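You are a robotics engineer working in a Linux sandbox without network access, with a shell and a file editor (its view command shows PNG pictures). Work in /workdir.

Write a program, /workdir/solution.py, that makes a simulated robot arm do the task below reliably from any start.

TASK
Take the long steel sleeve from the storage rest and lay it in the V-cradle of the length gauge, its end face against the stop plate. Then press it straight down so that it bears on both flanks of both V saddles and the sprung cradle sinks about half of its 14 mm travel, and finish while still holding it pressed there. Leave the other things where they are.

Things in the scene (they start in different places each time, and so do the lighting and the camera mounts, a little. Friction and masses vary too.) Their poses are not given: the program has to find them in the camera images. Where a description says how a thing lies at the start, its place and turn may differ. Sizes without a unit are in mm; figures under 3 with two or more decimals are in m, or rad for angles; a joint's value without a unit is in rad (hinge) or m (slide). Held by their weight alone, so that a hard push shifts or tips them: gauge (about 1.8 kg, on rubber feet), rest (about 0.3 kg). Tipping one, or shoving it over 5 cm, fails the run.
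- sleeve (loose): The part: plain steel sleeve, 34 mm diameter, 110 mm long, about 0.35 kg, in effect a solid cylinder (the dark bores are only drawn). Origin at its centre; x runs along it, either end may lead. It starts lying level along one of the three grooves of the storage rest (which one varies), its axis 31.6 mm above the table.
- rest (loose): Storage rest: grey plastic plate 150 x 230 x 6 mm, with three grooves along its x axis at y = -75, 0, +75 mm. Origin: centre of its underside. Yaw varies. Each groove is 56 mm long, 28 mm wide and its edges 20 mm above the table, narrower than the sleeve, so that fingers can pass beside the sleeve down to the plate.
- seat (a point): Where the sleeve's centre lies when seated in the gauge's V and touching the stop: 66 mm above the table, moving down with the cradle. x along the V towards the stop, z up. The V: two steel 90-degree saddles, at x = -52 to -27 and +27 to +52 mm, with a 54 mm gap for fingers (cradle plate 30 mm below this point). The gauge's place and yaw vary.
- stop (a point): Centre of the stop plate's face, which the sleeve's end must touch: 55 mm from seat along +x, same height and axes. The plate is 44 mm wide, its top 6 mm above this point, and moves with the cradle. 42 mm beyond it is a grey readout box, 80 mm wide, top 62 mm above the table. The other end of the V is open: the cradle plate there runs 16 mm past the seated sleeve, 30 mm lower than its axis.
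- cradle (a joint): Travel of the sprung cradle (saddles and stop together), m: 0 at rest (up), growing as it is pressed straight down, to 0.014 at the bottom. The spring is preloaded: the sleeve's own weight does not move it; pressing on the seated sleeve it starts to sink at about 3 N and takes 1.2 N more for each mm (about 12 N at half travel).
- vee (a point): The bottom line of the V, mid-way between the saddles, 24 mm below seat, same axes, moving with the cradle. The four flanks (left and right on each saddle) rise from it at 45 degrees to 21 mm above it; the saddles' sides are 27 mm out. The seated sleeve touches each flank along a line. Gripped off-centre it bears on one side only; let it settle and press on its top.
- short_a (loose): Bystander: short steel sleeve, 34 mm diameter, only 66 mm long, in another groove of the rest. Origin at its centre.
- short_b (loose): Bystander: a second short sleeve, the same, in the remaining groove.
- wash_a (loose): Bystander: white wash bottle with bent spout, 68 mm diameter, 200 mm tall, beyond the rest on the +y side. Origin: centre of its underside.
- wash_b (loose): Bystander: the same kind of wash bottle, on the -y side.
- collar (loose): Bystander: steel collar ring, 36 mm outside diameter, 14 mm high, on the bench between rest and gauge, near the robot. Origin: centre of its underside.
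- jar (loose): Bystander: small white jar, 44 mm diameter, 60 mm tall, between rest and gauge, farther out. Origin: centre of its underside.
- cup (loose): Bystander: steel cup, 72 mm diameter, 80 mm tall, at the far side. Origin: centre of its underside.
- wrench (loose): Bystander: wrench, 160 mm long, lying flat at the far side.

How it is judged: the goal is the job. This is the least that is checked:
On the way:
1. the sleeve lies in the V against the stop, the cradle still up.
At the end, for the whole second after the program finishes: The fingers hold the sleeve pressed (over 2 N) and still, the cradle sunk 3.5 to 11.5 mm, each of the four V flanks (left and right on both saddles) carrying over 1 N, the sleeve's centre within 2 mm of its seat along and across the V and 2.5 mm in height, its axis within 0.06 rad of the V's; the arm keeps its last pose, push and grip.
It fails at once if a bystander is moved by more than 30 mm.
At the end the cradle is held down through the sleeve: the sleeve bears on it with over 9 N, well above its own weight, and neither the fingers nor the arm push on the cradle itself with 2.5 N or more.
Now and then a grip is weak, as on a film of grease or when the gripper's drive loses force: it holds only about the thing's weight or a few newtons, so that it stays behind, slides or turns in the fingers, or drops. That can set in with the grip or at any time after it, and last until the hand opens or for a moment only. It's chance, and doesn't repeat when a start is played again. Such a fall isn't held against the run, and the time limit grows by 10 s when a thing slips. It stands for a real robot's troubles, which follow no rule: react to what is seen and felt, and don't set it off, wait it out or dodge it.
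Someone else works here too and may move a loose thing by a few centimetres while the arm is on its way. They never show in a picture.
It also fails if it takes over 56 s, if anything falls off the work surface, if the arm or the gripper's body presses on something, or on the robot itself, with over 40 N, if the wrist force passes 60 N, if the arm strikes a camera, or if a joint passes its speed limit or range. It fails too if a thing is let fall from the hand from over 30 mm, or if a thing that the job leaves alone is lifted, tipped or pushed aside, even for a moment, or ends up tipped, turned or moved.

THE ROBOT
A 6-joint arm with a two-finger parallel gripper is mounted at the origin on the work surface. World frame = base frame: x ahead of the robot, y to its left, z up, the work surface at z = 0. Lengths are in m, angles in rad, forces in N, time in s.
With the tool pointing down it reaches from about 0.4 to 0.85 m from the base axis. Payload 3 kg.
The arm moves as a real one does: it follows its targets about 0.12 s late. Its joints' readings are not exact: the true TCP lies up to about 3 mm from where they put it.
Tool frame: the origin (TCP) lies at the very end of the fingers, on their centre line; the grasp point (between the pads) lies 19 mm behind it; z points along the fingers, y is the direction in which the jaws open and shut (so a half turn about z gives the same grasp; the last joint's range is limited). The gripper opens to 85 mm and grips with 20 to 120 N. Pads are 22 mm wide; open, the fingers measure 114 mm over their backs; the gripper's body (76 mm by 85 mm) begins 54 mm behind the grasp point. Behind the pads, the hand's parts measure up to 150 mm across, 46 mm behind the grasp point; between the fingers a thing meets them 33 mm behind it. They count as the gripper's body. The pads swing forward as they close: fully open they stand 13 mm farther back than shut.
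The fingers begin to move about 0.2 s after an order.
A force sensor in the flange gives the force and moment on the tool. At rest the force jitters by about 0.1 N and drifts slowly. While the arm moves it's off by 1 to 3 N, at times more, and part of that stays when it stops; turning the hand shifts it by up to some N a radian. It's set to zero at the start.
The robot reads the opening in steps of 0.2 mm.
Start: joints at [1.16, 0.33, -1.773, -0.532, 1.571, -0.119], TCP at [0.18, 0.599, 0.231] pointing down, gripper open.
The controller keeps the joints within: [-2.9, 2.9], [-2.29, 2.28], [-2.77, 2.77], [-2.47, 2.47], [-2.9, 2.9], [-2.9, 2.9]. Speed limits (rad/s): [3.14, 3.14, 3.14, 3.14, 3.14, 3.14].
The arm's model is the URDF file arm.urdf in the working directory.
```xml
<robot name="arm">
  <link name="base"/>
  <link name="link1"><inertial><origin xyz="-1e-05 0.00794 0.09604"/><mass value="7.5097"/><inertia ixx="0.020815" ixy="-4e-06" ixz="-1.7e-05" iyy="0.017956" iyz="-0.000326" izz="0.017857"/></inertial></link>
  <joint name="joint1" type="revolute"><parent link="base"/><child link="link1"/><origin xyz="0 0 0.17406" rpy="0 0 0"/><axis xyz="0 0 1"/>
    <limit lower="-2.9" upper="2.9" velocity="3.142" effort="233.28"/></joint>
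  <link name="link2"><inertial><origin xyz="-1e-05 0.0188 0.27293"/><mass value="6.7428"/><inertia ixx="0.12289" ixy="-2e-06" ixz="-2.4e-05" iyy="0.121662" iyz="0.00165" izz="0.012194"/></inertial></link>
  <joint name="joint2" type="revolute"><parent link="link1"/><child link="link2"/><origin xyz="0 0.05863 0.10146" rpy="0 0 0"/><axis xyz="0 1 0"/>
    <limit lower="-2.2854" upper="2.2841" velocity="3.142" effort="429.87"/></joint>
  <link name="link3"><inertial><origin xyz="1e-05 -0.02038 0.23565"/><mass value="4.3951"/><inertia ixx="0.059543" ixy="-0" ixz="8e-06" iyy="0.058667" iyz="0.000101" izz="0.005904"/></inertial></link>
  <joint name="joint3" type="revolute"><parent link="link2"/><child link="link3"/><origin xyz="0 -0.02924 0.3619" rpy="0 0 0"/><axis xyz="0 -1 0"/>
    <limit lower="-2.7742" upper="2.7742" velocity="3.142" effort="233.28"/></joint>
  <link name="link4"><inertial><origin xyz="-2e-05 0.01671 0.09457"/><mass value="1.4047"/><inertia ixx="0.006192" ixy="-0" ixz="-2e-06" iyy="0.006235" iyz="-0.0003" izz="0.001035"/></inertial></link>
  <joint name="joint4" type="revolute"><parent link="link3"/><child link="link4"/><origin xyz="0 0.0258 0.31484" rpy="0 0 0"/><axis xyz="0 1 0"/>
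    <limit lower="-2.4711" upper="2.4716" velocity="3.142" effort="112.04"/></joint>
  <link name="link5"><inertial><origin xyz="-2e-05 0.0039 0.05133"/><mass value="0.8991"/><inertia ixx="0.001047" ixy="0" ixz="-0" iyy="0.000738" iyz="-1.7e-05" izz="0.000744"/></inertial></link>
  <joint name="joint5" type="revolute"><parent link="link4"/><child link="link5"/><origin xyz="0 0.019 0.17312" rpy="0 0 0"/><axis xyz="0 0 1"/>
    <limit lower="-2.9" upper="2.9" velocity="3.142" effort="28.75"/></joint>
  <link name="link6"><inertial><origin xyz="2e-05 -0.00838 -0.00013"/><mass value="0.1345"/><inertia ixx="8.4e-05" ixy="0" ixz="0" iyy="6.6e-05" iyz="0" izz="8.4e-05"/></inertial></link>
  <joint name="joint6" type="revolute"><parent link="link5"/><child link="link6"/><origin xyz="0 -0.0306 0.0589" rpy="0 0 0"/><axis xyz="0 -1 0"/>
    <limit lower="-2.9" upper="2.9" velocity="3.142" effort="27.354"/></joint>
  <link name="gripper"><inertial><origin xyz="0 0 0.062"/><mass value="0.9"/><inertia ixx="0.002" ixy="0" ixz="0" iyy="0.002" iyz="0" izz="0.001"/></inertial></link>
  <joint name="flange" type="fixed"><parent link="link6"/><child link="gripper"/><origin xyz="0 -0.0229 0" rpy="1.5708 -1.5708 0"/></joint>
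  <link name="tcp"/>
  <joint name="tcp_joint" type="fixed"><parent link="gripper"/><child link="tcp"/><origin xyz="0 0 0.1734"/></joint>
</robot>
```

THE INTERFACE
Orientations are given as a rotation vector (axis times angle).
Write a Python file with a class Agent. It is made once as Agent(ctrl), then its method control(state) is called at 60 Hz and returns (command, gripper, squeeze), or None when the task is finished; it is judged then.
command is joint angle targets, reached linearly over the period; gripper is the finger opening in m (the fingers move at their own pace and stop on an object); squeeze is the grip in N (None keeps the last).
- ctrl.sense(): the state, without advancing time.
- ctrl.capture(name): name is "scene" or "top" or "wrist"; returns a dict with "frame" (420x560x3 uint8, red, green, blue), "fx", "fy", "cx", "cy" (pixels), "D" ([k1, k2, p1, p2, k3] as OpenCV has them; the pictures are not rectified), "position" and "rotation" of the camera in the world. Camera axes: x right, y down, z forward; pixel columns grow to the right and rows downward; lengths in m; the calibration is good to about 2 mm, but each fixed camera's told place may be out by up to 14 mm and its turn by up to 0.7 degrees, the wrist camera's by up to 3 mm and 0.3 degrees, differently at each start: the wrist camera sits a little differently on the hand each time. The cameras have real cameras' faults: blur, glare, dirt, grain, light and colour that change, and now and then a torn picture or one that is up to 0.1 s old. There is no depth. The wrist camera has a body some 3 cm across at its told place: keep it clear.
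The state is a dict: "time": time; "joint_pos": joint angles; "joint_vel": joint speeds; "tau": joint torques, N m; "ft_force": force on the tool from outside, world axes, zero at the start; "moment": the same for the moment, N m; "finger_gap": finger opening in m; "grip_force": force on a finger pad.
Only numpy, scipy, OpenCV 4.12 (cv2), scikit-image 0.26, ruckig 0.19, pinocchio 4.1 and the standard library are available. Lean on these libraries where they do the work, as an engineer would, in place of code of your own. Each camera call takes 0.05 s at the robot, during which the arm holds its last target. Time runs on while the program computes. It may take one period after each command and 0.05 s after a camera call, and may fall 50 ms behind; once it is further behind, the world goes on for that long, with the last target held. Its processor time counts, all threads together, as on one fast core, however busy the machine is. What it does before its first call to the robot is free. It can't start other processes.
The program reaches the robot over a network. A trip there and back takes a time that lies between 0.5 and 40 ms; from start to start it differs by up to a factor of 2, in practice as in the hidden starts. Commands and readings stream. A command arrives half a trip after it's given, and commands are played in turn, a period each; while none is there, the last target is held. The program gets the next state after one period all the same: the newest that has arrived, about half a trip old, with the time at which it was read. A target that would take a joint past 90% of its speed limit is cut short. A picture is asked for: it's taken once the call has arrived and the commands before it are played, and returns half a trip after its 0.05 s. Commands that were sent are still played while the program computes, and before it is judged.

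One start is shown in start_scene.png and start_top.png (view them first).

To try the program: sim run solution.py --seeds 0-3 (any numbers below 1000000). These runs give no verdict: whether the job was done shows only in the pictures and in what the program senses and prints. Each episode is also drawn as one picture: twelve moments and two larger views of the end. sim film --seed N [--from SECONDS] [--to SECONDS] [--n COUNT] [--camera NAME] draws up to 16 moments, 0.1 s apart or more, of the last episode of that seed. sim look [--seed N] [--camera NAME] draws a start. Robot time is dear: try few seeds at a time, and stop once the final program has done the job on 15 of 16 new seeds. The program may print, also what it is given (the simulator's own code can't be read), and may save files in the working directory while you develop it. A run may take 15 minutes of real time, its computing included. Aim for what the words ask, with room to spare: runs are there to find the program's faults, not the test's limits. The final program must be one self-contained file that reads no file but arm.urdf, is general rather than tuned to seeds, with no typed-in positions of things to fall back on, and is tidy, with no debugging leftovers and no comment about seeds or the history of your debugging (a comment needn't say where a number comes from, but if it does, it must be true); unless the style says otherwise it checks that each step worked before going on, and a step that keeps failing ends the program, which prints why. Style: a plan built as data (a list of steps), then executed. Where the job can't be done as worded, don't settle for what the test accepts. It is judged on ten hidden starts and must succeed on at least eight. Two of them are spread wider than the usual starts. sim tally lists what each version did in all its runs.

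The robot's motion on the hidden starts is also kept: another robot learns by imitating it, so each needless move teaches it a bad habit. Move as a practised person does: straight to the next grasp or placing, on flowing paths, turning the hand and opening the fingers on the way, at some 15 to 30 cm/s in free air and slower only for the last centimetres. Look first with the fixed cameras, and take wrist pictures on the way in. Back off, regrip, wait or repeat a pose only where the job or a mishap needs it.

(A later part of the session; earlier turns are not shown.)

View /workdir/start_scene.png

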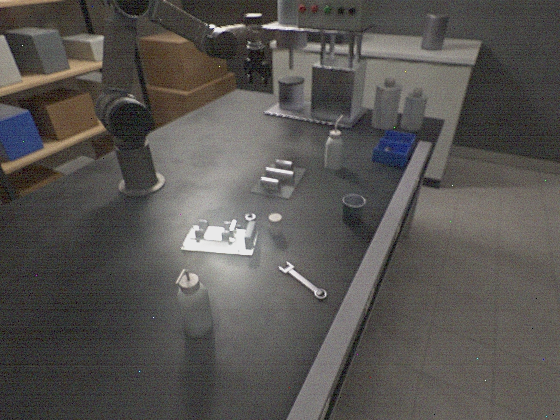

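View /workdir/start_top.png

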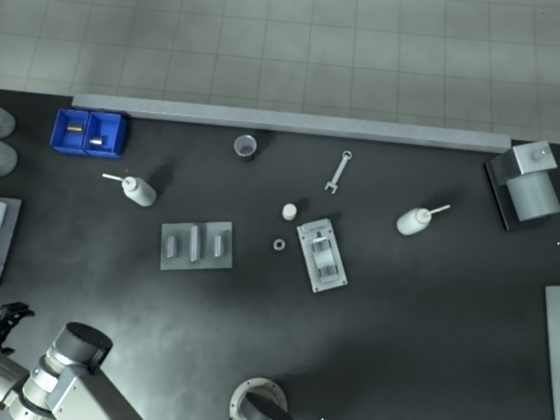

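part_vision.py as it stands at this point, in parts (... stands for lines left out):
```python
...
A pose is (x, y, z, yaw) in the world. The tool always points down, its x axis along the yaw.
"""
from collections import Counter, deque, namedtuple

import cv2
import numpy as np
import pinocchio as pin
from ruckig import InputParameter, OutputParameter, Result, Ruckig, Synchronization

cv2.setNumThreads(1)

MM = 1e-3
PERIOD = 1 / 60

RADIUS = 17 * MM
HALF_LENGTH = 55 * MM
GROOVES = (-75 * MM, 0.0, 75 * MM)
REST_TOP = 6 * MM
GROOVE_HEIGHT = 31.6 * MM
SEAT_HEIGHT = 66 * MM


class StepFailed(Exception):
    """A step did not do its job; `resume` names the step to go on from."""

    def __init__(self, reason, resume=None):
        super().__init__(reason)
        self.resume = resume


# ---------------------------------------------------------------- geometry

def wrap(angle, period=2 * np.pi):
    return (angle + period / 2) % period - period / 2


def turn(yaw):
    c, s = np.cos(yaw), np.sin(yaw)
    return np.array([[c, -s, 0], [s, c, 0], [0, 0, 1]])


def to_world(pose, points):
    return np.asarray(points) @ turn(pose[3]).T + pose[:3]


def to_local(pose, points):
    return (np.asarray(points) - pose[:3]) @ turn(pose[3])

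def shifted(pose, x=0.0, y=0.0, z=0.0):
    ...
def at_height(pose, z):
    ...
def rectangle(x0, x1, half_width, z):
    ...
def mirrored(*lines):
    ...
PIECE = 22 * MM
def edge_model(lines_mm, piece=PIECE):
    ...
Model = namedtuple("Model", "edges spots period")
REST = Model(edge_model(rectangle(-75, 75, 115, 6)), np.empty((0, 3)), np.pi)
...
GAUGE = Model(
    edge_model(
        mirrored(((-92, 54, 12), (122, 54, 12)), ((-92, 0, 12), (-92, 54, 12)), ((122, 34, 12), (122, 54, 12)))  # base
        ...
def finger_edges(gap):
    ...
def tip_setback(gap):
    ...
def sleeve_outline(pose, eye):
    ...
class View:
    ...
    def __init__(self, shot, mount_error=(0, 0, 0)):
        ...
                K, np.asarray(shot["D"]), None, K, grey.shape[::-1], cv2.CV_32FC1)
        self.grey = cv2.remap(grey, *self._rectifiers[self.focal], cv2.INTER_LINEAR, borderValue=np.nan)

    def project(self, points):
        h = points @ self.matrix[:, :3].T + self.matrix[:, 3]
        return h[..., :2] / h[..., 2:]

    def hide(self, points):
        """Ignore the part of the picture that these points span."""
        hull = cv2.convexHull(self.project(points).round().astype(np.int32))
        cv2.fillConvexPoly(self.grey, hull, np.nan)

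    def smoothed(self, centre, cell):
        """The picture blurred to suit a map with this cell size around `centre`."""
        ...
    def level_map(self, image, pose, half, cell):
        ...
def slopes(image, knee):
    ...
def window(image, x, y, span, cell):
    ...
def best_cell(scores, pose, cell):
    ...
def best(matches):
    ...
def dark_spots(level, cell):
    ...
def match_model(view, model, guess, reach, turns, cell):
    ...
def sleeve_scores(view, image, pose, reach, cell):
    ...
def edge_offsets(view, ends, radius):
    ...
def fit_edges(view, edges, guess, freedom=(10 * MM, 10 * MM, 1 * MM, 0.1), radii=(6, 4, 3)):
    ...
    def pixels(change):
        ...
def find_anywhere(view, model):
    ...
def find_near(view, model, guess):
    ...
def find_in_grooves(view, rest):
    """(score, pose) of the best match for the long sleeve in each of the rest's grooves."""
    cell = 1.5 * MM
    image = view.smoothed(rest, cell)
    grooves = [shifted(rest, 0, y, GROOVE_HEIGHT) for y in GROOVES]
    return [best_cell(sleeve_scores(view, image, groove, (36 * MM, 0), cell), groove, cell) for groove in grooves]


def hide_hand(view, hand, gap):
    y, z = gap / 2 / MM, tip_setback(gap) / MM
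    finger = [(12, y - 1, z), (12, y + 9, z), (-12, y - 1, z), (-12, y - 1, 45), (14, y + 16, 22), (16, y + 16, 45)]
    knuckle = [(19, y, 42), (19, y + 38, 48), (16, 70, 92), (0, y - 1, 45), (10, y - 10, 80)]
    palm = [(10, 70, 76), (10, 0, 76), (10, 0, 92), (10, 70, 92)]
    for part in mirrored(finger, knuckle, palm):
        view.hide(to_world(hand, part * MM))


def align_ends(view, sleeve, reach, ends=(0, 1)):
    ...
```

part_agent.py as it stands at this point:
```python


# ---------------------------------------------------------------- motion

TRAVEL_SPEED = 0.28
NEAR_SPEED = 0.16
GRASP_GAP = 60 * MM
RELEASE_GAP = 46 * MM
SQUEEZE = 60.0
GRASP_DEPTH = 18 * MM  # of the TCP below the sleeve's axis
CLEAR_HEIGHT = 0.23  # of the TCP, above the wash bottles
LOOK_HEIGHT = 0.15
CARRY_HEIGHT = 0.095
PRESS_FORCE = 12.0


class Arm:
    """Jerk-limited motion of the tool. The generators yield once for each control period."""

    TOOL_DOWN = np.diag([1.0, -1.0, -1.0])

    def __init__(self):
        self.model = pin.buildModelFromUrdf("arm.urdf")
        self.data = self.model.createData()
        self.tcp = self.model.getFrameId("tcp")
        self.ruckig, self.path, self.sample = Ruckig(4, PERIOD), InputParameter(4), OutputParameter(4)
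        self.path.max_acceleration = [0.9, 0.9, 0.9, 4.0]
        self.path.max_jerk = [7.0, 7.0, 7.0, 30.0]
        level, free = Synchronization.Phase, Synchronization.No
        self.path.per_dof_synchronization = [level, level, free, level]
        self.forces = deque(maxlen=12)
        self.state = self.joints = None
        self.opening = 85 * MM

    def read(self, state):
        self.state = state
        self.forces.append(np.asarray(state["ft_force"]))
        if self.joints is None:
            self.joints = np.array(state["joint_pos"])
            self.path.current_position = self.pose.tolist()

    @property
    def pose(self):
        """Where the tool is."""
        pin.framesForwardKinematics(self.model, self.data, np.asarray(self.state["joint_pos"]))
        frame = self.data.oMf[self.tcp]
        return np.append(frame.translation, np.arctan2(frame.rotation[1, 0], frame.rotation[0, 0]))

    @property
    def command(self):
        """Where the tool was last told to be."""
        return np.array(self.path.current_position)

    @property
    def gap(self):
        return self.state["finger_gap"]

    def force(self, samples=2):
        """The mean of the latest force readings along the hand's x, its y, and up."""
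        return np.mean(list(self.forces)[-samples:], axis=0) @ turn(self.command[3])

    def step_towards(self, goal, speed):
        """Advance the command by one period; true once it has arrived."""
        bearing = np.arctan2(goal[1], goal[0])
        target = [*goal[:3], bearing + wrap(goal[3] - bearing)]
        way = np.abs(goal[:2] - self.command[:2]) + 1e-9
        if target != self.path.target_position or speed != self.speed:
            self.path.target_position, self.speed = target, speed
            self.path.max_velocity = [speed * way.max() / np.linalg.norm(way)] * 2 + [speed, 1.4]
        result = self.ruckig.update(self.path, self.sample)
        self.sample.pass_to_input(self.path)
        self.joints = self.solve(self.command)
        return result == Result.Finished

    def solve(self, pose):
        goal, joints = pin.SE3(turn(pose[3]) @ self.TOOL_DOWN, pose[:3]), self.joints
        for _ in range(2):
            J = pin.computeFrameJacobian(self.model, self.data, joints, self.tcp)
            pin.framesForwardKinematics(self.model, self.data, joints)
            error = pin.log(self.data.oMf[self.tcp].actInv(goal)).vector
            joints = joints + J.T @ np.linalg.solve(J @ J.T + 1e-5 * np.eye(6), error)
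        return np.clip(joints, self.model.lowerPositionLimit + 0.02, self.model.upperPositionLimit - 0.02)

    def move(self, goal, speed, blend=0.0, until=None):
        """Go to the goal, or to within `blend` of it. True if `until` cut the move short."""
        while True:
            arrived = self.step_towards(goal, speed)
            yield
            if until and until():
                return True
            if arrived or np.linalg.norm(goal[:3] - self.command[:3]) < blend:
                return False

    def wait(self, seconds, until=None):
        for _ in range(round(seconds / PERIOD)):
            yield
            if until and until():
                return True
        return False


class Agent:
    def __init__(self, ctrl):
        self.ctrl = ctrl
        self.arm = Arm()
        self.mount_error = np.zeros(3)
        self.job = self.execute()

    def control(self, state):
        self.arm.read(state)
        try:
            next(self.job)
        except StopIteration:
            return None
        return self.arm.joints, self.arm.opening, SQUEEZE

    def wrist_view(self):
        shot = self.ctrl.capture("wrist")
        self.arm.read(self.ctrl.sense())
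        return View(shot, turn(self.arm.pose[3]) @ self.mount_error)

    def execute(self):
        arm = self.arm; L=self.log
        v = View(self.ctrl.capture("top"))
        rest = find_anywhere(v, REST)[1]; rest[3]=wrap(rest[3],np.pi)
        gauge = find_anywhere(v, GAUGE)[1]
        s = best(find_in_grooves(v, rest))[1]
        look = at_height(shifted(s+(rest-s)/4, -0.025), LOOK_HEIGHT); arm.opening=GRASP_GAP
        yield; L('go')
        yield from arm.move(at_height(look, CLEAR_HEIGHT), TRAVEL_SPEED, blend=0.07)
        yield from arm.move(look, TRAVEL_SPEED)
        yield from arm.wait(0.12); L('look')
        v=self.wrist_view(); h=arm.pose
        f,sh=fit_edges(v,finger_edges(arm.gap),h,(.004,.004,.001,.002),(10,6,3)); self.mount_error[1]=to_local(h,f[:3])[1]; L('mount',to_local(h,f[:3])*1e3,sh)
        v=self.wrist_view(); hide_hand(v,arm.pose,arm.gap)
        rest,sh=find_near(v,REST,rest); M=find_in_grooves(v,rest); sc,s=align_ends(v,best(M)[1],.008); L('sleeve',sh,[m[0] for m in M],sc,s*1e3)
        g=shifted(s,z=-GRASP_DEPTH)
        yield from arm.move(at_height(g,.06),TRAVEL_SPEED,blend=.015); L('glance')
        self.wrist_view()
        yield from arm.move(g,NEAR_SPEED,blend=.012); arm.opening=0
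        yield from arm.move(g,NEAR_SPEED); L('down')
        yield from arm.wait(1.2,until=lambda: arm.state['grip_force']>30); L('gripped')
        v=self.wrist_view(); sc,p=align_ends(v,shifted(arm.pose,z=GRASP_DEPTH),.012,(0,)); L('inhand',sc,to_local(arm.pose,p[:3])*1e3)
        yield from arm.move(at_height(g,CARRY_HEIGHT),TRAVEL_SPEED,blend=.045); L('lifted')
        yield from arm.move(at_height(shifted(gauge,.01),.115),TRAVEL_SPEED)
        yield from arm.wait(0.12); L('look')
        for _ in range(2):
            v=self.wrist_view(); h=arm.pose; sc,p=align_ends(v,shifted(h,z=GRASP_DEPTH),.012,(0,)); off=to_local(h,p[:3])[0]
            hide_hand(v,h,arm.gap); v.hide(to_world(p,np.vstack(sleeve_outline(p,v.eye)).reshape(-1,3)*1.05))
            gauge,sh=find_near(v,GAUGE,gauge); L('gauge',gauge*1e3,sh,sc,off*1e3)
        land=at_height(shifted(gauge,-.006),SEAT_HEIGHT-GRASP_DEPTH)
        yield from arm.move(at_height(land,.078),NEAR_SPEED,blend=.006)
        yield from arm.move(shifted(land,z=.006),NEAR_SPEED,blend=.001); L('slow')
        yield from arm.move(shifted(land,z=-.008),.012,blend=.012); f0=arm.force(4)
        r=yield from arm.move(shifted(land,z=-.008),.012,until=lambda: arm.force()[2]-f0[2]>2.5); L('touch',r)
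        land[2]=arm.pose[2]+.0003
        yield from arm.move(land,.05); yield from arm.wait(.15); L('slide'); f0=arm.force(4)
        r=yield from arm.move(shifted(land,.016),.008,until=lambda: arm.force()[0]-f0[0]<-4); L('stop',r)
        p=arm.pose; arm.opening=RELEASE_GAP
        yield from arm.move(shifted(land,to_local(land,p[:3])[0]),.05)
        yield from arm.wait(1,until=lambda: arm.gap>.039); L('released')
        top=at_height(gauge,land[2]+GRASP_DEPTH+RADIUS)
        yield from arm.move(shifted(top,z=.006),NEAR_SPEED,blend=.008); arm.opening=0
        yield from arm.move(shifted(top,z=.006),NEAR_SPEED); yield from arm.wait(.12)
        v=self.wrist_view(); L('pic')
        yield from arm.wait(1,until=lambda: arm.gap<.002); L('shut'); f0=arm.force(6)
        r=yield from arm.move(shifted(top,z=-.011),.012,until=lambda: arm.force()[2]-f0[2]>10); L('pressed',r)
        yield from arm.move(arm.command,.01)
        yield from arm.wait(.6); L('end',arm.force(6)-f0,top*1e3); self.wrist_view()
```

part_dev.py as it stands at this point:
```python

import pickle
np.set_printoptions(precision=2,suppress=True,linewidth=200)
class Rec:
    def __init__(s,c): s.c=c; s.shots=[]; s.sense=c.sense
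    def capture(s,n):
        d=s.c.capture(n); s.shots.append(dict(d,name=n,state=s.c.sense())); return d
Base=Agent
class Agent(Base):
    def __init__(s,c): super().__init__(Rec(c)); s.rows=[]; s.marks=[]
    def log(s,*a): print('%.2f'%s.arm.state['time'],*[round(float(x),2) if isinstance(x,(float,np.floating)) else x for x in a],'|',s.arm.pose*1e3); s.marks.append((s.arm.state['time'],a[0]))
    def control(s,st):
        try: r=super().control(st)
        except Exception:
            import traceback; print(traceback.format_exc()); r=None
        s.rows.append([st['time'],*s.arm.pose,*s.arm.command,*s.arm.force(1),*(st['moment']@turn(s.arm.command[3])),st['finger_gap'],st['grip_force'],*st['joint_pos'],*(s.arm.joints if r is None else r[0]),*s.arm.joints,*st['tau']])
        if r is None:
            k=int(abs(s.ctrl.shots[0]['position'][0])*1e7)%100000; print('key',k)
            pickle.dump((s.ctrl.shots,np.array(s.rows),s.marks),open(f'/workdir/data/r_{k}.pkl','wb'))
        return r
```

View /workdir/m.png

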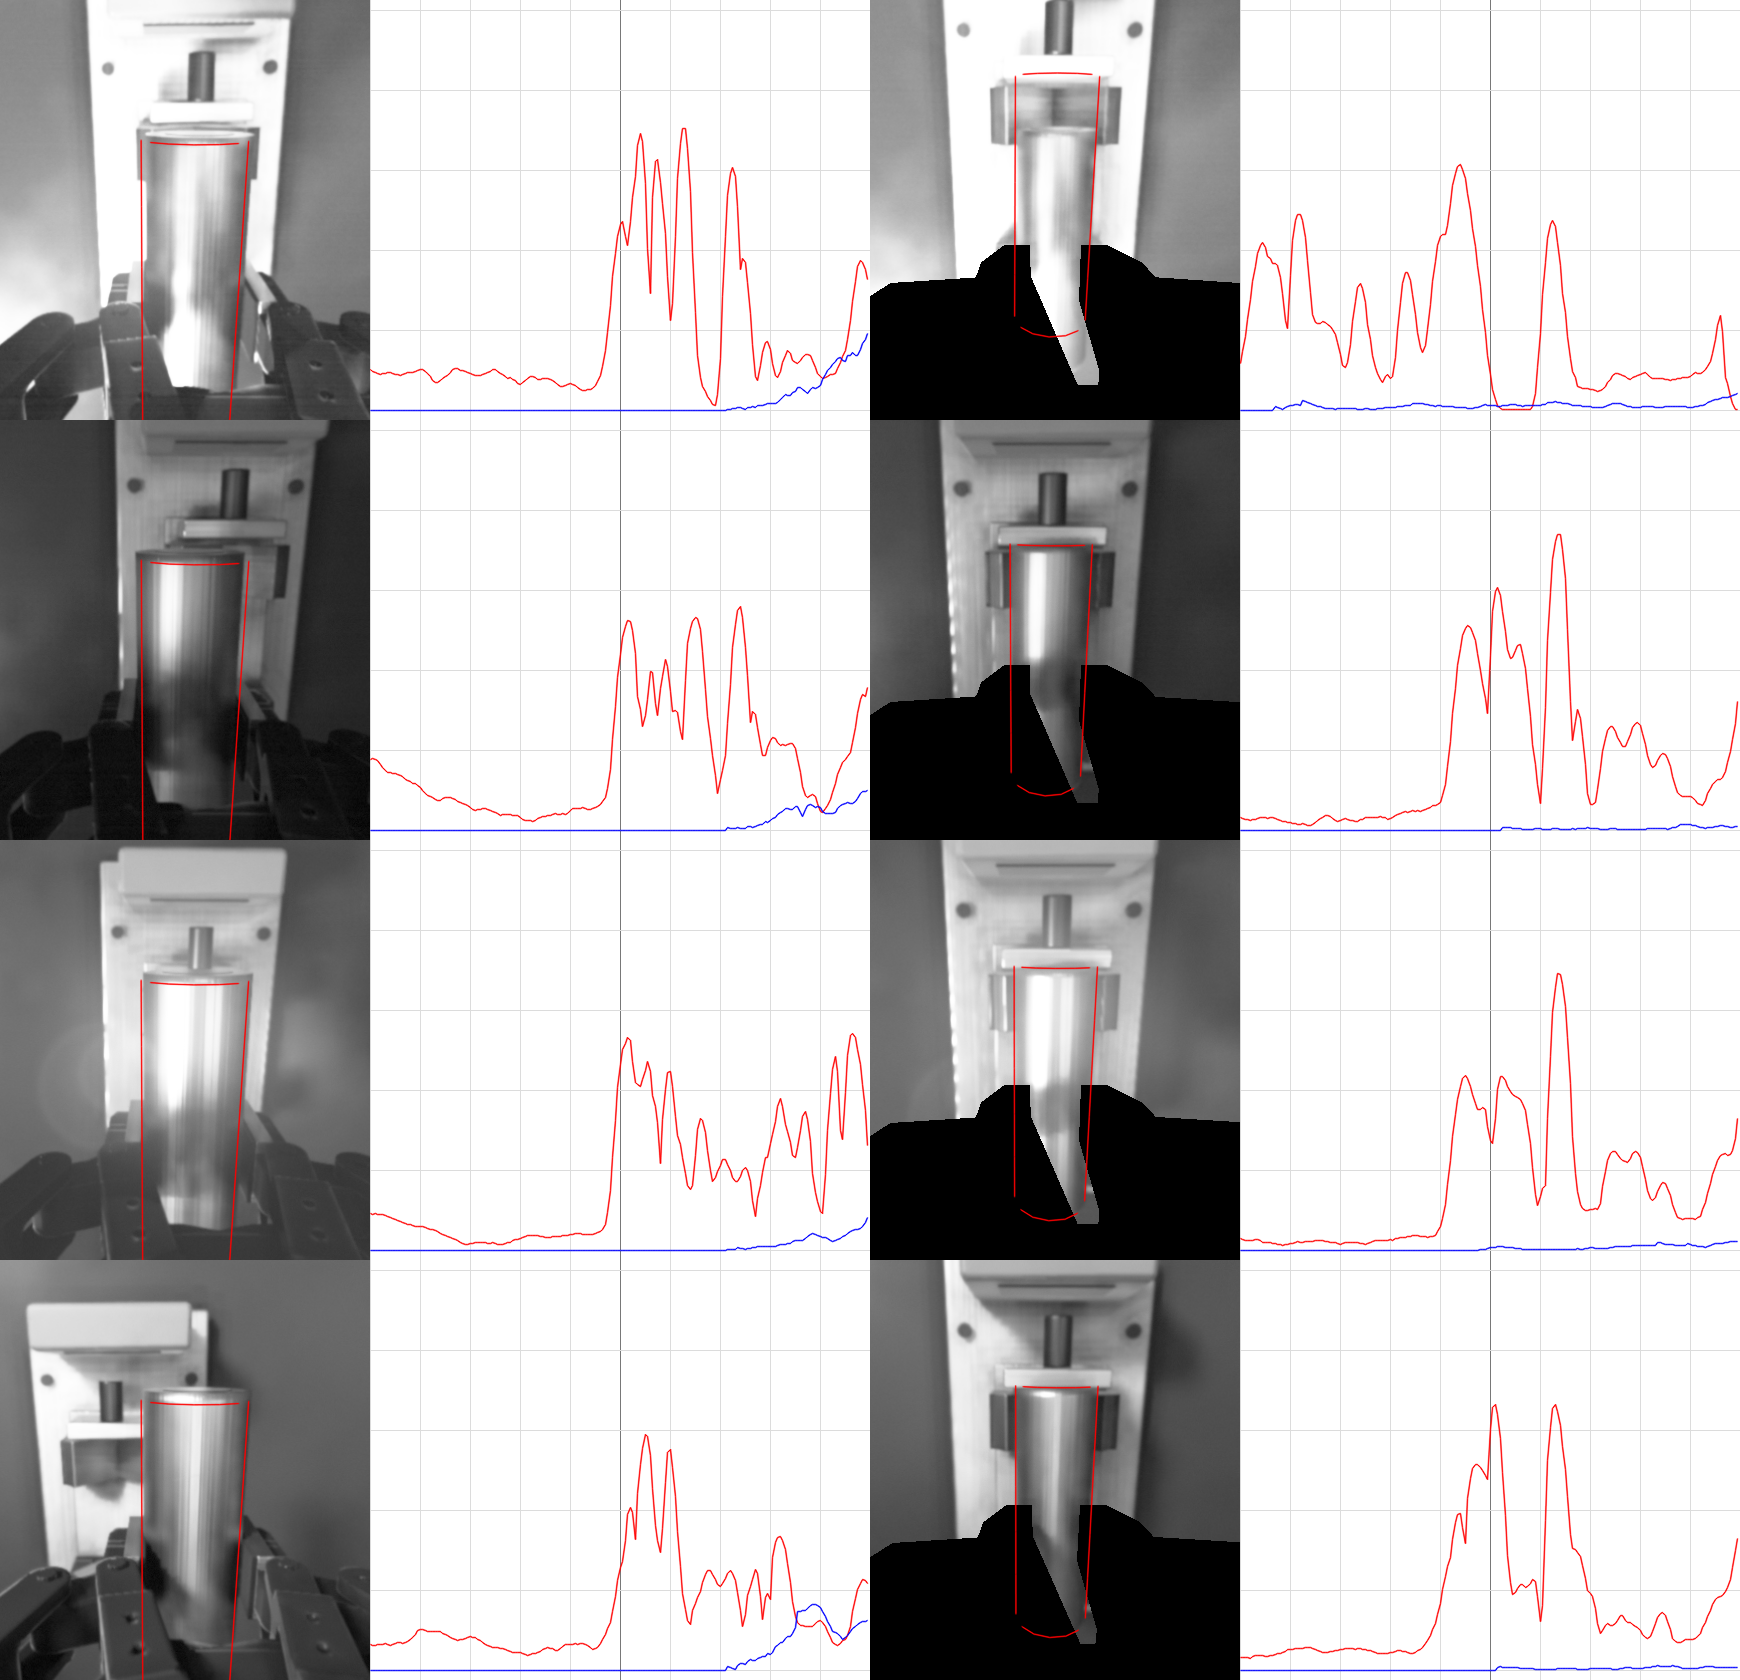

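```bash
cd /workdir; python - <<'E'
s=open('part_vision.py').read()
s=s[:s.index("def hide_hand")]+'''def find_loose_sleeve(view, around, reach, gauge):
    """(score, pose) of the best match for the sleeve lying on the table, the rest or the V."""
    cell = 2.5 * MM
    image = view.smoothed(at_height(around, 0), cell)
    seat = shifted(gauge, -20 * MM, 0, SEAT_HEIGHT)
    matches = [best_cell(sleeve_scores(view, image, seat, (22 * MM, 0), cell), seat, cell)]
    view.hide(to_world(gauge, GAUGE.edges.reshape(-1, 3) * (0.95, 0.85, 1)), image)
    for yaw in np.radians(np.arange(0, 180, 6)):
        pose = np.array([around[0], around[1], (RADIUS + GROOVE_HEIGHT) / 2, yaw])
        matches.append(best_cell(sleeve_scores(view, image, pose, (reach, reach), cell), pose, cell))
    return best(matches)


def front_end_offset(view, sleeve):
    """How far ahead of the given pose the sleeve lies, or None if its +x end can't be made out.

    The end is the first sharp change met when following the sleeve's top outwards.
    """
    step, rounding = 0.25 * MM, 4 * MM  # the picture starts to change this far before the end face
    shifts = np.arange(-36 * MM, 25 * MM, step)
    rim = sleeve_outline(sleeve, view.eye)[1]
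    rim = np.linspace(rim[:, 0], rim[:, 1], 6).reshape(-1, 3)
    pixels = view.project(to_world(sleeve, rim + np.multiply.outer(shifts, [[1, 0, 0]]))).astype(np.float32)
    strip = cv2.remap(cv2.GaussianBlur(view.grey, (5, 5), 1), pixels, None, cv2.INTER_LINEAR)
    contrast = np.nan_to_num(np.abs(strip[6:] - strip[:-6]))
    change = np.mean(contrast / (contrast + 25), axis=1)
    sharp = np.flatnonzero(change[10:] - change[:-10] > 0.15)
    return shifts[13 + sharp[0]] + rounding if len(sharp) else None


def hide_hand(view, hand, gap):
    y, z = gap / 2 / MM, tip_setback(gap) / MM
    finger = [(12, y - 1, z), (12, y + 9, z), (-12, y - 1, z), (-12, y - 1, 45), (14, y + 16, 22), (16, y + 16, 45)]
    knuckle = [(19, y, 42), (19, y + 38, 48), (16, 70, 92), (0, y - 1, 45), (10, y - 10, 80)]
    palm = [(10, 70, 76), (10, 0, 76), (10, 0, 92), (10, 70, 92)]
    for part in mirrored(finger, knuckle, palm):
        view.hide(to_world(hand, part * MM))


def hide_sleeve(view, sleeve):
    view.hide(to_world(sleeve, 1.04 * np.vstack(sleeve_outline(sleeve, view.eye)).reshape(-1, 3)))
'''
s=s.replace('''def hide(self, points):
        """Ignore the part of the picture that these points span."""''','''def hide(self, points, image=None):
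        """Blank the part of the picture (or of a copy of it) that these points span."""''').replace("fillConvexPoly(self.grey,","fillConvexPoly(self.grey if image is None else image,")
open('part_vision.py','w').write(s)
E
cat > part_agent.py <<'E'


# ---------------------------------------------------------------- motion

class Arm:
    """Jerk-limited motion of the tool. Its generators yield once for each control period."""

    TOOL_DOWN = np.diag([1.0, -1.0, -1.0])
    LAG = 0.13
    # The servo error that overcomes each joint's friction, and the time in which the servo takes it over.
    FRICTION = np.array([4.0, 4.5, 4.5, 5.0, 0.0, 0.0]) * 1e-3
    SERVO_TIME = 0.25
    PRESS_JOINTS = [1, 3]

    def __init__(self):
        self.model = pin.buildModelFromUrdf("arm.urdf")
        self.data = self.model.createData()
        self.tcp = self.model.getFrameId("tcp")
        self.ruckig, self.path, self.sample = Ruckig(4, PERIOD), InputParameter(4), OutputParameter(4)
        self.path.max_acceleration = [0.9, 0.9, 0.9, 4.0]
        self.path.max_jerk = [7.0, 7.0, 7.0, 30.0]
        level, free = Synchronization.Phase, Synchronization.No
        self.path.per_dof_synchronization = [level, level, free, level]
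        self.forces = deque(maxlen=12)
        self.state = self.joints = self.order = None
        self.heading, self.servo_heading = np.zeros(6), np.zeros(6)
        self.pressing = False
        self.opening, self.squeeze = 85 * MM, FIRM_GRIP

    def read(self, state):
        self.state = state
        self.forces.append(np.asarray(state["ft_force"]))
        if self.joints is None:
            self.start_here()

    def start_here(self):
        """Let the next path start from where the arm really is."""
        self.joints = np.array(self.state["joint_pos"])
        self.path.current_position = self.unwound(self.pose)
        self.path.current_velocity = self.path.current_acceleration = [0.0] * 4

    def output(self):
        """This period's command. A joint that turns round gets a fading lead, so that it doesn't stick."""
        self.servo_heading += (self.heading - self.servo_heading) * PERIOD / self.SERVO_TIME
        return self.joints + self.FRICTION * (self.heading - self.servo_heading), self.opening, self.squeeze

    @property
    def pose(self):
        """Where the tool is."""
        frame = self.frame(np.asarray(self.state["joint_pos"]))
        return np.append(frame.translation, np.arctan2(frame.rotation[1, 0], frame.rotation[0, 0]))

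    @property
    def command(self):
        """Where the tool was last told to be."""
        return np.array(self.path.current_position)

    @property
    def gap(self):
        return self.state["finger_gap"]

    def force(self, samples=2):
        """The mean of the latest force readings along the hand's x, its y, and up."""
        return np.mean(list(self.forces)[-samples:], axis=0) @ turn(self.command[3])

    @staticmethod
    def unwound(pose):
        """The pose with its yaw counted so that the last joint never has to pass its limit."""
        bearing = np.arctan2(pose[1], pose[0])
        return [*pose[:3], bearing + wrap(pose[3] - bearing)]

    def frame(self, joints):
        pin.framesForwardKinematics(self.model, self.data, joints)
        return self.data.oMf[self.tcp]

    def solve(self, pose):
        """Joint angles for the pose. A press uses two joints only: the rest would move too little to slip."""
        goal, joints = pin.SE3(turn(pose[3]) @ self.TOOL_DOWN, pose[:3]), self.joints.copy()
        rows, used = (3, self.PRESS_JOINTS) if self.pressing else (6, slice(None))
        for _ in range(2):
            J = pin.computeFrameJacobian(self.model, self.data, joints, self.tcp)[:rows, used]
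            error = pin.log(self.frame(joints).actInv(goal)).vector[:rows]
            joints[used] += J.T @ np.linalg.solve(J @ J.T + 1e-5 * np.eye(rows), error)
        return np.clip(joints, self.model.lowerPositionLimit + 0.03, self.model.upperPositionLimit - 0.03)

    def step_towards(self, goal, speed):
        """Advance the command by one period; true once it has arrived."""
        if self.order != (*goal, speed):
            self.order = (*goal, speed)
            way = np.abs(goal[:2] - self.command[:2]) + 1e-9
            self.path.target_position = self.unwound(goal)
            self.path.max_velocity = [speed * way.max() / np.linalg.norm(way)] * 2 + [speed, 1.4]
        result = self.ruckig.update(self.path, self.sample)
        self.sample.pass_to_input(self.path)
        joints = self.solve(self.command)
        self.heading = np.clip(self.heading + (joints - self.joints) / 3e-4, -1, 1)
        self.joints = joints
        return result == Result.Finished

    def move(self, goal, speed, blend=0.0, until=None):
        """Go to the goal, or to within `blend` of it. True if `until` cut the move short."""
        while True:
            arrived = self.step_towards(goal, speed)
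            yield
            if until and until():
                return True
            if arrived or np.linalg.norm(goal[:3] - self.command[:3]) < blend:
                return False

    def brake(self):
        self.path.control_interface = ControlInterface.Velocity
        yield from self.move(self.command, TRAVEL_SPEED)
        self.path.control_interface = ControlInterface.Position

    def wait(self, seconds, until=None):
        """Hold still. True if `until` cut the wait short."""
        for _ in range(round(seconds / PERIOD)):
            if until and until():
                return True
            yield
        return False


# ---------------------------------------------------------------- the job

class Job:
    """The steps, and what is known of the scene. A step raises StepFailed if it didn't work."""

    def __init__(self, ctrl, arm):
        self.ctrl, self.arm = ctrl, arm
        self.home = self.rest = self.gauge = self.sleeve = None
        self.mount_error = None  # of the wrist camera, across the jaws
        self.held = np.zeros(3)  # the sleeve's centre in the hand's frame
        self.hanging = np.zeros(3)  # the force reading while the held sleeve touches nothing

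    def wrist_view(self):
        shot = self.ctrl.capture("wrist")
        self.arm.read(self.ctrl.sense())
        hand, gap = self.arm.pose, self.arm.gap
        if self.mount_error is None:
            fingers, seen = fit_edges(View(shot), finger_edges(gap), hand, (4 * MM, 4 * MM, MM, 0.002), (10, 6, 3))
            error = to_local(hand, fingers[:3])[1]
            if seen > 0.55 and abs(error) < 5 * MM:
                self.mount_error = error
        view = View(shot, turn(hand[3]) @ (0, self.mount_error or 0, 0))
        hide_hand(view, hand, gap)
        return view

    def observe(self, measure):
        """The pose on which two wrist pictures agree, or None. A single one may be stale, torn or dazzled."""
        earlier = []
        for _ in range(7):
            pose = measure(self.wrist_view())
            if pose is None:
                continue
            if any(np.linalg.norm(pose[:2] - other[:2]) < 2 * MM and abs(wrap(pose[3] - other[3], np.pi)) < 0.02
                   for other in earlier):
                return pose
            earlier.append(pose)
        return None

    def note_sleeve(self, pose):
        """Remember where the sleeve lies, taking as its front the end that points away from the robot."""
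        bearing = np.arctan2(pose[1], pose[0])
        self.sleeve = np.append(pose[:3], bearing + wrap(pose[3] - bearing, np.pi))

    def dropped(self):
        return self.arm.gap < 2 * RADIUS - 5 * MM

    def survey(self):
        """Find the rest, the groove with the long sleeve, and the gauge with the top camera."""
        view = View(self.ctrl.capture("top"))
        rest_score, self.rest = find_anywhere(view, REST)
        gauge_score, self.gauge = find_anywhere(view, GAUGE)
        yield
        if min(rest_score, gauge_score) < 0.45:
            raise StepFailed("the top camera doesn't show the rest and the gauge")
        self.note_sleeve(best(find_in_grooves(view, self.rest))[1])
        self.home = self.arm.command

    def reach(self):
        """Go to where the wrist camera sees the whole rest, passing over the bottles."""
        arm = self.arm
        spot = shifted(at_height(self.sleeve, LOOK_HEIGHT), -30 * MM, to_local(self.sleeve, self.rest[:3])[1] / 3)
        arm.opening = GRASP_GAP
        if np.linalg.norm(spot[:2] - arm.command[:2]) > 0.15:
            yield from arm.move(at_height(spot, CLEAR_HEIGHT), TRAVEL_SPEED, blend=0.11)
        yield from arm.move(spot, TRAVEL_SPEED)
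        yield from arm.wait(SETTLE_TIME)

    def locate_sleeve(self):
        def measure(view):
            rest, seen = find_near(view, REST, self.rest)
            runner_up, (score, sleeve) = sorted(find_in_grooves(view, rest), key=lambda match: match[0])[1:]
            if seen < 0.6 or score < max(0.35, runner_up[0] + 0.08):
                return None
            self.rest = rest
            return sleeve

        sleeve = self.observe(measure)
        yield
        if sleeve is None:
            raise StepFailed("the long sleeve isn't seen in a groove", "search")
        self.note_sleeve(at_height(sleeve, GROOVE_HEIGHT))

    def grasp(self):
        arm = self.arm
        grip = at_height(self.sleeve, max(self.sleeve[2] - GRASP_DEPTH, 4 * MM))
        arm.opening, arm.squeeze = GRASP_GAP, FIRM_GRIP
        yield from arm.move(shifted(self.sleeve, z=RADIUS + 10 * MM), TRAVEL_SPEED, blend=12 * MM)
        free = arm.force(8)

        def blocked():
            return (arm.force() - free)[2] > 8

        speed = NEAR_SPEED if self.sleeve[2] == GROOVE_HEIGHT else WARY_SPEED
        if (yield from arm.move(grip, speed, until=blocked)):
            grip = at_height(grip, arm.pose[2] + 1 * MM)
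            yield from arm.move(grip, NEAR_SPEED)
            if grip[2] > self.sleeve[2] - 2 * MM:
                raise StepFailed("the fingers met something beside the sleeve", "search")
        arm.opening = 0
        yield from arm.wait(1.0, until=lambda: arm.state["grip_force"] > 0.7 * FIRM_GRIP or self.dropped())
        if abs(arm.gap - 2 * RADIUS) > 5 * MM:
            raise StepFailed("the fingers didn't close on the sleeve", "search")
        if arm.state["grip_force"] < 0.3 * FIRM_GRIP:
            yield from self.let_go()
            raise StepFailed("the grip is weak")
        self.held = np.array([0, 0, self.sleeve[2] - arm.pose[2]])

    def carry(self):
        """Lift the sleeve and take it to where the wrist camera sees the gauge's far end."""
        arm = self.arm
        start = arm.command
        spot = at_height(shifted(self.gauge, 8 * MM), CARRY_HEIGHT)
        if ((yield from arm.move(at_height(start, CARRY_HEIGHT), TRAVEL_SPEED, 50 * MM, self.dropped))
                or (yield from arm.move(spot, TRAVEL_SPEED, until=self.dropped))
                or (yield from arm.wait(SETTLE_TIME, self.dropped))):
            stayed = self.sleeve[2] == GROOVE_HEIGHT and np.linalg.norm(arm.pose[:2] - start[:2]) < 20 * MM
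            arm.opening = GRASP_GAP
            yield from arm.brake()
            raise StepFailed("the sleeve slipped out of the fingers", "reach" if stayed else "search")

    def locate_gauge(self):
        """Find the gauge, and the sleeve's end in the hand, in the same pictures."""
        offsets = []

        def measure(view):
            sleeve = shifted(self.arm.pose, z=self.held[2])
            offsets.append(front_end_offset(view, sleeve) or 0)
            hide_sleeve(view, shifted(sleeve, offsets[-1]))
            gauge, seen = find_near(view, GAUGE, self.gauge)
            return gauge if seen > 0.6 else None

        gauge = self.observe(measure)
        if gauge is None:
            yield from self.arm.move(shifted(self.arm.command, 10 * MM, 0, 40 * MM), NEAR_SPEED)
            yield from self.arm.wait(SETTLE_TIME)
            raise StepFailed("the gauge isn't seen under the hand")
        self.gauge, self.held[0] = gauge, np.median(offsets)

    def lay(self):
        """Lower the sleeve, a little short of the stop, until the V starts to take its weight."""
        arm = self.arm
        landing = at_height(shifted(self.gauge, -self.held[0] - STOP_CLEARANCE), SEAT_HEIGHT - self.held[2])
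        self.hanging = arm.force(8)

        def load():
            return (arm.force() - self.hanging)[2]

        def descend(above, speed, blend, limit):
            return arm.move(shifted(landing, z=above), speed, blend, lambda: load() > limit or self.dropped())

        touched = ((yield from descend(20 * MM, NEAR_SPEED, 12 * MM, 5.0))
                   or (yield from descend(3 * MM, 0.07, 1 * MM, 3.5))
                   or (yield from descend(-7 * MM, TOUCH_SPEED, 0, 3.0)))
        yield from arm.brake()
        if self.dropped():
            raise StepFailed("the sleeve slipped out of the fingers", "search")
        if not touched:
            raise StepFailed("the V wasn't felt", "carry")
        if arm.pose[2] > landing[2] + 6 * MM:
            raise StepFailed("the sleeve touched too early", "level")

    def slide(self):
        """Slide the sleeve along the V until it meets the stop."""
        arm = self.arm
        seated = at_height(shifted(self.gauge, -self.held[0]), arm.command[2] + 0.5 * MM)

        def at_stop():
            ahead, _, up = arm.force() - self.hanging
            push = -ahead - 0.45 * max(up, 0)  # beyond the V's friction
            return push > (2.5 if to_local(seated, arm.pose[:3])[0] > -2 * MM else 6.0)

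        if (yield from arm.move(shifted(seated, 4 * MM), SLIDE_SPEED, until=at_stop)):
            arm.opening = RELEASE_GAP
            yield from arm.move(shifted(seated, to_local(seated, arm.pose[:3])[0] + 0.3 * MM), NEAR_SPEED)

    def let_go(self):
        self.arm.opening = RELEASE_GAP
        if not (yield from self.arm.wait(1.5, until=lambda: self.arm.gap > 2 * RADIUS + 1 * MM)):
            raise StepFailed("the fingers didn't open")

    def settle(self):
        """Let the sleeve settle in the V, and bring the fingertips above its middle."""
        yield from self.let_go()
        above = SEAT_HEIGHT + RADIUS + 6 * MM
        yield from self.arm.move(at_height(self.arm.command, above), NEAR_SPEED, blend=30 * MM)
        yield from self.arm.move(at_height(self.gauge, above), NEAR_SPEED)
        self.arm.opening = 0
        yield from self.arm.wait(SETTLE_TIME)

    def inspect(self):
        """While the fingers shut, see that the sleeve lies against the stop."""
        def measure(view):
            unmasked = view.grey.copy()
            hide_sleeve(view, shifted(self.gauge, z=SEAT_HEIGHT))
            gauge, seen = find_near(view, GAUGE, self.gauge)
            view.grey = unmasked
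            offset = front_end_offset(view, shifted(gauge, z=SEAT_HEIGHT))
            if seen < 0.6 or offset is None:
                return None
            self.gauge = gauge
            return shifted(gauge, offset, 0, SEAT_HEIGHT)

        sleeve = self.observe(measure)
        yield
        if sleeve is None:
            raise StepFailed("the sleeve isn't seen in the V", "search")
        self.sleeve = sleeve
        gap = -to_local(self.gauge, sleeve[:3])[0]
        if gap > 1.6 * MM:
            yield from self.let_go()
            raise StepFailed(f"the sleeve lies {gap / MM:.1f} mm from the stop", "regrip")

    def press(self):
        """Press on the sleeve's top with the shut fingers until the cradle is half-way down."""
        arm = self.arm
        above = at_height(self.gauge, arm.command[2])
        if np.linalg.norm(above[:2] - arm.command[:2]) > 3 * MM:
            yield from arm.move(above, NEAR_SPEED)
            yield from arm.wait(2 * SETTLE_TIME)
        if not (yield from arm.wait(1.5, until=lambda: arm.gap < 12 * MM)):
            raise StepFailed("the fingers didn't shut", "settle")
        free = arm.force(6)
        arm.start_here()
        arm.pressing = True
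        bottom = at_height(arm.command, SEAT_HEIGHT + RADIUS - 14 * MM)
        yield from arm.move(bottom, PRESS_SPEED, until=lambda: (arm.force(1) - free)[2] > 2.5)
        top = arm.pose[2]
        yield from arm.move(bottom, PRESS_SPEED, until=lambda: (
            top - arm.pose[2] > PRESS_DEPTH - PRESS_SPEED * arm.LAG or (arm.force() - free)[2] > 16))
        yield from arm.brake()
        yield from arm.wait(0.3)
        arm.pressing = False
        depth, (along, across, up) = top - arm.pose[2], arm.force(6) - free
        if abs(depth - PRESS_DEPTH) > 2.5 * MM or not 8 < up < 17 or np.hypot(along, across) > 0.7 * up:
            raise StepFailed(f"the press went {depth / MM:.1f} mm deep with {up:.1f} N, "
                             f"and {np.hypot(along, across):.1f} N sideways", "settle")

    def level(self):
        """After an early touch: try again if the gauge has moved, or else set the shifted sleeve down."""
        arm = self.arm
        yield from arm.wait(2 * SETTLE_TIME)
        view = self.wrist_view()
        hide_sleeve(view, shifted(arm.pose, *self.held))
        gauge, seen = find_near(view, GAUGE, self.gauge)
        if seen > 0.6 and np.linalg.norm(gauge[:2] - self.gauge[:2]) > 5 * MM:
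            self.gauge = gauge
            raise StepFailed("the gauge has moved", "carry")
        arm.squeeze = LIGHT_GRIP
        yield from arm.move(at_height(arm.command, SEAT_HEIGHT - GRASP_DEPTH), WARY_SPEED,
                            until=lambda: (arm.force() - self.hanging)[2] > 9)
        yield from arm.move(shifted(arm.pose, z=3 * MM), WARY_SPEED)

    def regrip(self):
        """Take the sleeve by its middle where it lies in the V, to slide it once more."""
        arm = self.arm
        offset = to_local(self.gauge, self.sleeve[:3])[0]
        x = max(offset, -12 * MM)  # the fingers have to fit between the saddles
        self.sleeve = at_height(shifted(self.gauge, x), SEAT_HEIGHT)
        self.hanging = arm.force(6) - (0, 0, SLEEVE_WEIGHT)
        yield from self.grasp()
        self.held[0] = max(offset - x, -10 * MM)

    def search(self):
        """Find a sleeve that isn't where it should be: from above the spot, or else with the top camera."""
        arm = self.arm
        arm.opening = GRASP_GAP
        yield from arm.move(at_height(arm.command, CLEAR_HEIGHT), TRAVEL_SPEED)
        yield from arm.wait(2 * SETTLE_TIME)
        score, sleeve = self.find_sleeve(self.wrist_view(), arm.pose, 0.26)
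        if score < SLEEVE_MATCH:
            yield from arm.move(self.home, TRAVEL_SPEED)
            score, sleeve = self.find_sleeve(View(self.ctrl.capture("top")), (self.rest + self.gauge) / 2, 0.4)
            if score < SLEEVE_MATCH or not 0.36 < np.hypot(*sleeve[:2]) < 0.85:
                raise StepFailed("the sleeve is nowhere in reach")
        self.note_sleeve(sleeve)
        spot = at_height(shifted(self.sleeve, -30 * MM), LOOK_HEIGHT)
        yield from arm.move(at_height(spot, CLEAR_HEIGHT), TRAVEL_SPEED, blend=0.08)
        yield from arm.move(spot, TRAVEL_SPEED)
        yield from arm.wait(2 * SETTLE_TIME)
        view = self.wrist_view()
        score, sleeve = self.find_sleeve(view, self.sleeve, 0.08)
        if score < SLEEVE_MATCH:
            raise StepFailed("what looked like the sleeve isn't")
        self.note_sleeve(fit_edges(view, np.vstack(sleeve_outline(sleeve, view.eye)), sleeve)[0])
        if sleeve[2] > (GROOVE_HEIGHT + SEAT_HEIGHT) / 2:
            return "regrip"

    def find_sleeve(self, view, around, reach):
        gauge, seen = find_near(view, GAUGE, self.gauge)
        if seen > 0.7:
            self.gauge = gauge
        return find_loose_sleeve(view, around, reach, self.gauge)


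# A step is followed by the one named in `then`, unless it returns or raises the name of another.
Step = namedtuple("Step", "name action then")

PLAN = [
    Step("survey", Job.survey, "reach"),
    Step("reach", Job.reach, "locate sleeve"),
    Step("locate sleeve", Job.locate_sleeve, "grasp"),
    Step("grasp", Job.grasp, "carry"),
    Step("carry", Job.carry, "locate gauge"),
    Step("locate gauge", Job.locate_gauge, "lay"),
    Step("lay", Job.lay, "slide"),
    Step("slide", Job.slide, "settle"),
    Step("settle", Job.settle, "inspect"),
    Step("inspect", Job.inspect, "press"),
    Step("press", Job.press, None),
    # Only after a mishap:
    Step("level", Job.level, "settle"),
    Step("regrip", Job.regrip, "slide"),
    Step("search", Job.search, "grasp"),
]
MAX_FAILURES = 4


def execute(plan, job):
    steps = {step.name: step for step in plan}
    failures = Counter()
    name = plan[0].name
    while name:
        step = steps[name]
        try:
            name = (yield from step.action(job)) or step.then
        except StepFailed as failure:
            failures[name] += 1
            if failures[name] == MAX_FAILURES:
                print(f"Giving up: '{name}' keeps failing: {failure}.")
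                return
            print(f"'{name}' failed: {failure}.")
            name = failure.resume or name
    print("Done: the sleeve lies against the stop and is held pressed.")


class Agent:
    def __init__(self, ctrl):
        self.arm = Arm()
        self.run = execute(PLAN, Job(ctrl, self.arm))

    def control(self, state):
        self.arm.read(state)
        try:
            next(self.run)
        except StopIteration:
            return None
        return self.arm.output()
E
python - <<'E'
s=open('part_vision.py').read()
s=s.replace("from ruckig import ","from ruckig import ControlInterface, ").replace("SEAT_HEIGHT = 66 * MM\n",'''SEAT_HEIGHT = 66 * MM
SLEEVE_WEIGHT = 3.4

TRAVEL_SPEED = 0.28
NEAR_SPEED = 0.16
WARY_SPEED = 0.035
PRESS_SPEED = 0.014
TOUCH_SPEED = 0.008
SLIDE_SPEED = 0.006
SETTLE_TIME = 0.1

CLEAR_HEIGHT = 0.23  # above the wash bottles
LOOK_HEIGHT = 0.125
CARRY_HEIGHT = 0.11
GRASP_DEPTH = 18 * MM  # of the fingertips below the sleeve's axis
GRASP_GAP = 58 * MM
RELEASE_GAP = 46 * MM
FIRM_GRIP = 60.0
LIGHT_GRIP = 20.0
STOP_CLEARANCE = 4 * MM
PRESS_DEPTH = 7 * MM
SLEEVE_MATCH = 0.45
''').replace("REST_TOP = 6 * MM\n","")
open('solution.py','w').write(s+open('part_agent.py').read())
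E
rm part_vision.py part_agent.py; sed -i 's/part_vision/solution/' ttop.py
cat > part_dev.py <<'E'

import pickle
np.set_printoptions(precision=1,suppress=True,linewidth=200)
class Rec:
    def __init__(s,c): s.c=c; s.shots=[]; s.sense=c.sense; s.step=''
    def capture(s,n):
        d=s.c.capture(n); s.shots.append(dict(d,name=n,step=s.step,state=s.c.sense())); return d
Base=Agent
class Agent(Base):
    def __init__(s,c):
        s.ctrl=Rec(c); s.arm=Arm(); s.job=j=Job(s.ctrl,s.arm); s.rows=[]; s.marks=[]
        def logged(st):
            def f(job):
                s.ctrl.step=st.name; s.t0=s.arm.state['time']; s.marks.append((s.t0,st.name)); n=len(s.ctrl.shots); f0=s.arm.force(6)
                try: return (yield from st.action(job))
                finally:
                    rel=lambda p: to_local(j.gauge,p[:3])*1e3
                    info={'locate sleeve':lambda:(j.sleeve*1e3,j.mount_error and round(j.mount_error*1e3,1)),'search':lambda:(j.sleeve*1e3,),'grasp':lambda:(to_local(j.sleeve,s.arm.pose[:3])*1e3,s.arm.force()-f0),'locate gauge':lambda:(j.gauge*1e3,j.held*1e3),
                      'lay':lambda:(rel(s.arm.pose)+j.held*1e3,s.arm.force()-j.hanging),'slide':lambda:(rel(s.arm.pose)+j.held*1e3,s.arm.force()-j.hanging),'inspect':lambda:(j.gauge*1e3,rel(j.sleeve)),'press':lambda:(rel(s.arm.pose),s.arm.force(6)-f0)}.get(st.name)
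                    if info: print('%.1f'%s.arm.state['time'],st.name,'pics',len(s.ctrl.shots)-n,*info())
            return st._replace(action=f)
        s.run=execute([logged(x) for x in PLAN],j)
    def fault(s,st,r): return r
    def control(s,st):
        try: r=super().control(st)
        except Exception:
            import traceback; print(traceback.format_exc()); r=None
        if r: r=s.fault(st,r)
        if st['time']>50: r=None
        s.rows.append([st['time'],*s.arm.pose,*s.arm.command,*s.arm.force(1),*(st['moment']@turn(s.arm.command[3])),st['finger_gap'],st['grip_force'],*st['joint_pos'],*(s.arm.joints if r is None else r[0]),*s.arm.joints,*st['tau']])
        if r is None:
            k=int(abs(s.ctrl.shots[0]['position'][0])*1e7)%100000; print('key',k)
            pickle.dump((s.ctrl.shots,np.array(s.rows),s.marks),open(f'/workdir/data/r_{k}.pkl','wb'))
        return r
E
cp data/r_* old/; cat solution.py part_dev.py > dev.py; sim run dev.py --seeds 0-3
```

```text
seed 0: ran (17.22 s, 0.35 s of it while the program computed)
  peaks (forces smoothed over 0.04 s; joint_speed as a share of its limit): {'wrist_N': 12.71, 'joint_speed': 0.28}
  printed:
    2.8 locate sleeve pics 3 [469.7 313.5  31.6 160.9] -1.1
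    4.3 grasp pics 0 [  0.1  -0.2 -17.9] [ 0.  -7.8  4.6]
    'carry' failed: the sleeve slipped out of the fingers.
    5.9 locate sleeve pics 2 [468.2 313.9  31.6 161.1] -1.1
    7.4 grasp pics 0 [  0.3  -0.3 -17.7] [-0.  -8.7  5.7]
    10.6 locate gauge pics 2 [ 469.  -258.7    1.7 -530.7] [ 3.4  0.  17.7]
    12.2 lay pics 0 [-3.7 -0.1 64.3] [-1.3 -5.1  7.3]
    13.5 slide pics 0 [ 1.1 -0.3 63.2] [-9.4  1.2  8.5]
    14.4 inspect pics 2 [ 469.5 -259.2    1.8 -534.8] [ 0.  0. 66.]
    15.9 press pics 0 [-0.4 -0.4 74.8] [-4.5  1.  11.6]
    Done: the sleeve lies against the stop and is held pressed.
    key 99525
seed 1: ran (13.71 s, 0.28 s of it while the program computed)
  peaks (forces smoothed over 0.04 s; joint_speed as a share of its limit): {'wrist_N': 12.65, 'joint_speed': 0.35}
  printed:
    3.2 locate sleeve pics 2 [495.2  72.4  31.6 -64.2] 2.1
    4.8 grasp pics 0 [  0.   -0.  -17.8] [-2.1 -5.3  7. ]
    6.8 locate gauge pics 2 [ 531.3 -222.7    1.4 6780. ] [ 3.9  0.  17.8]
    8.4 lay pics 0 [-3.8 -0.  64.8] [-1.9  4.5  7.8]
    9.8 slide pics 0 [ 0.5 -1.  65.3] [-2.9  7.8  8.1]
    10.9 inspect pics 2 [ 531.9 -222.     1.8 6770.7] [ 0.  0. 66.]
    12.4 press pics 0 [-1.4 -1.1 75.1] [-3.1  2.9 12.4]
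    Done: the sleeve lies against the stop and is held pressed.
    key 25523
seed 2: ran (14.33 s, 0.32 s of it while the program computed)
  peaks (forces smoothed over 0.04 s; joint_speed as a share of its limit): {'wrist_N': 13.5, 'joint_speed': 0.23}; upsets: ['gauge was moved 19 mm at 6.5 s']
  printed:
    3.1 locate sleeve pics 2 [ 555.9  218.1   31.6 -313. ] -0.8
    4.6 grasp pics 0 [  0.2   0.3 -17.6] [-1.7  4.5  7.2]
    7.4 locate gauge pics 2 [ 547.4 -267.5    1.5 -457.4] [ 3.9  0.  17.6]
    9.0 lay pics 0 [-3.5 -0.3 64.8] [-0.3 -5.4  6.9]
    10.4 slide pics 0 [ 1.3 -0.6 63.4] [-3.5  1.   8.1]
    11.5 inspect pics 2 [ 548.3 -268.     1.4 -460. ] [ 0.3  0.  66. ]
    13.0 press pics 0 [-0.8 -0.8 75.6] [-5.8  0.5 12.7]
    Done: the sleeve lies against the stop and is held pressed.
    key 9948
seed 3: ran (13.41 s, 0.25 s of it while the program computed)
  peaks (forces smoothed over 0.04 s; joint_speed as a share of its limit): {'wrist_N': 12.44, 'joint_speed': 0.39}; upsets: ['gauge was moved 25 mm at 5.4 s']
  printed:
    2.8 locate sleeve pics 2 [ 390.1  176.4   31.6 -239. ] 0.0
    4.3 grasp pics 0 [ -0.2  -0.1 -17.9] [-2.1 -3.8  9.3]
    6.8 locate gauge pics 2 [ 391.  -182.9    1.1 6365.4] [ 2.   0.  17.9]
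    8.4 lay pics 0 [-3.7 -0.3 64.9] [-1.9 -0.8  6.5]
    9.7 slide pics 0 [ 0.2  0.4 64.2] [-3.6 -3.3  5.7]
    10.6 inspect pics 2 [ 392.1 -183.7    2.2 6375.2] [-1.2 -0.  66. ]
    12.1 press pics 0 [-0.8  1.1 74.3] [-3.1  1.5 12. ]
    Done: the sleeve lies against the stop and is held pressed.
    key 30937
seed 0 drawn, picture: /workdir/pics/film_14_0.png
seed 1 drawn, picture: /workdir/pics/film_14_1.png
seed 2 drawn, picture: /workdir/pics/film_14_2.png
seed 3 drawn, picture: /workdir/pics/film_14_3.png
4 run
```

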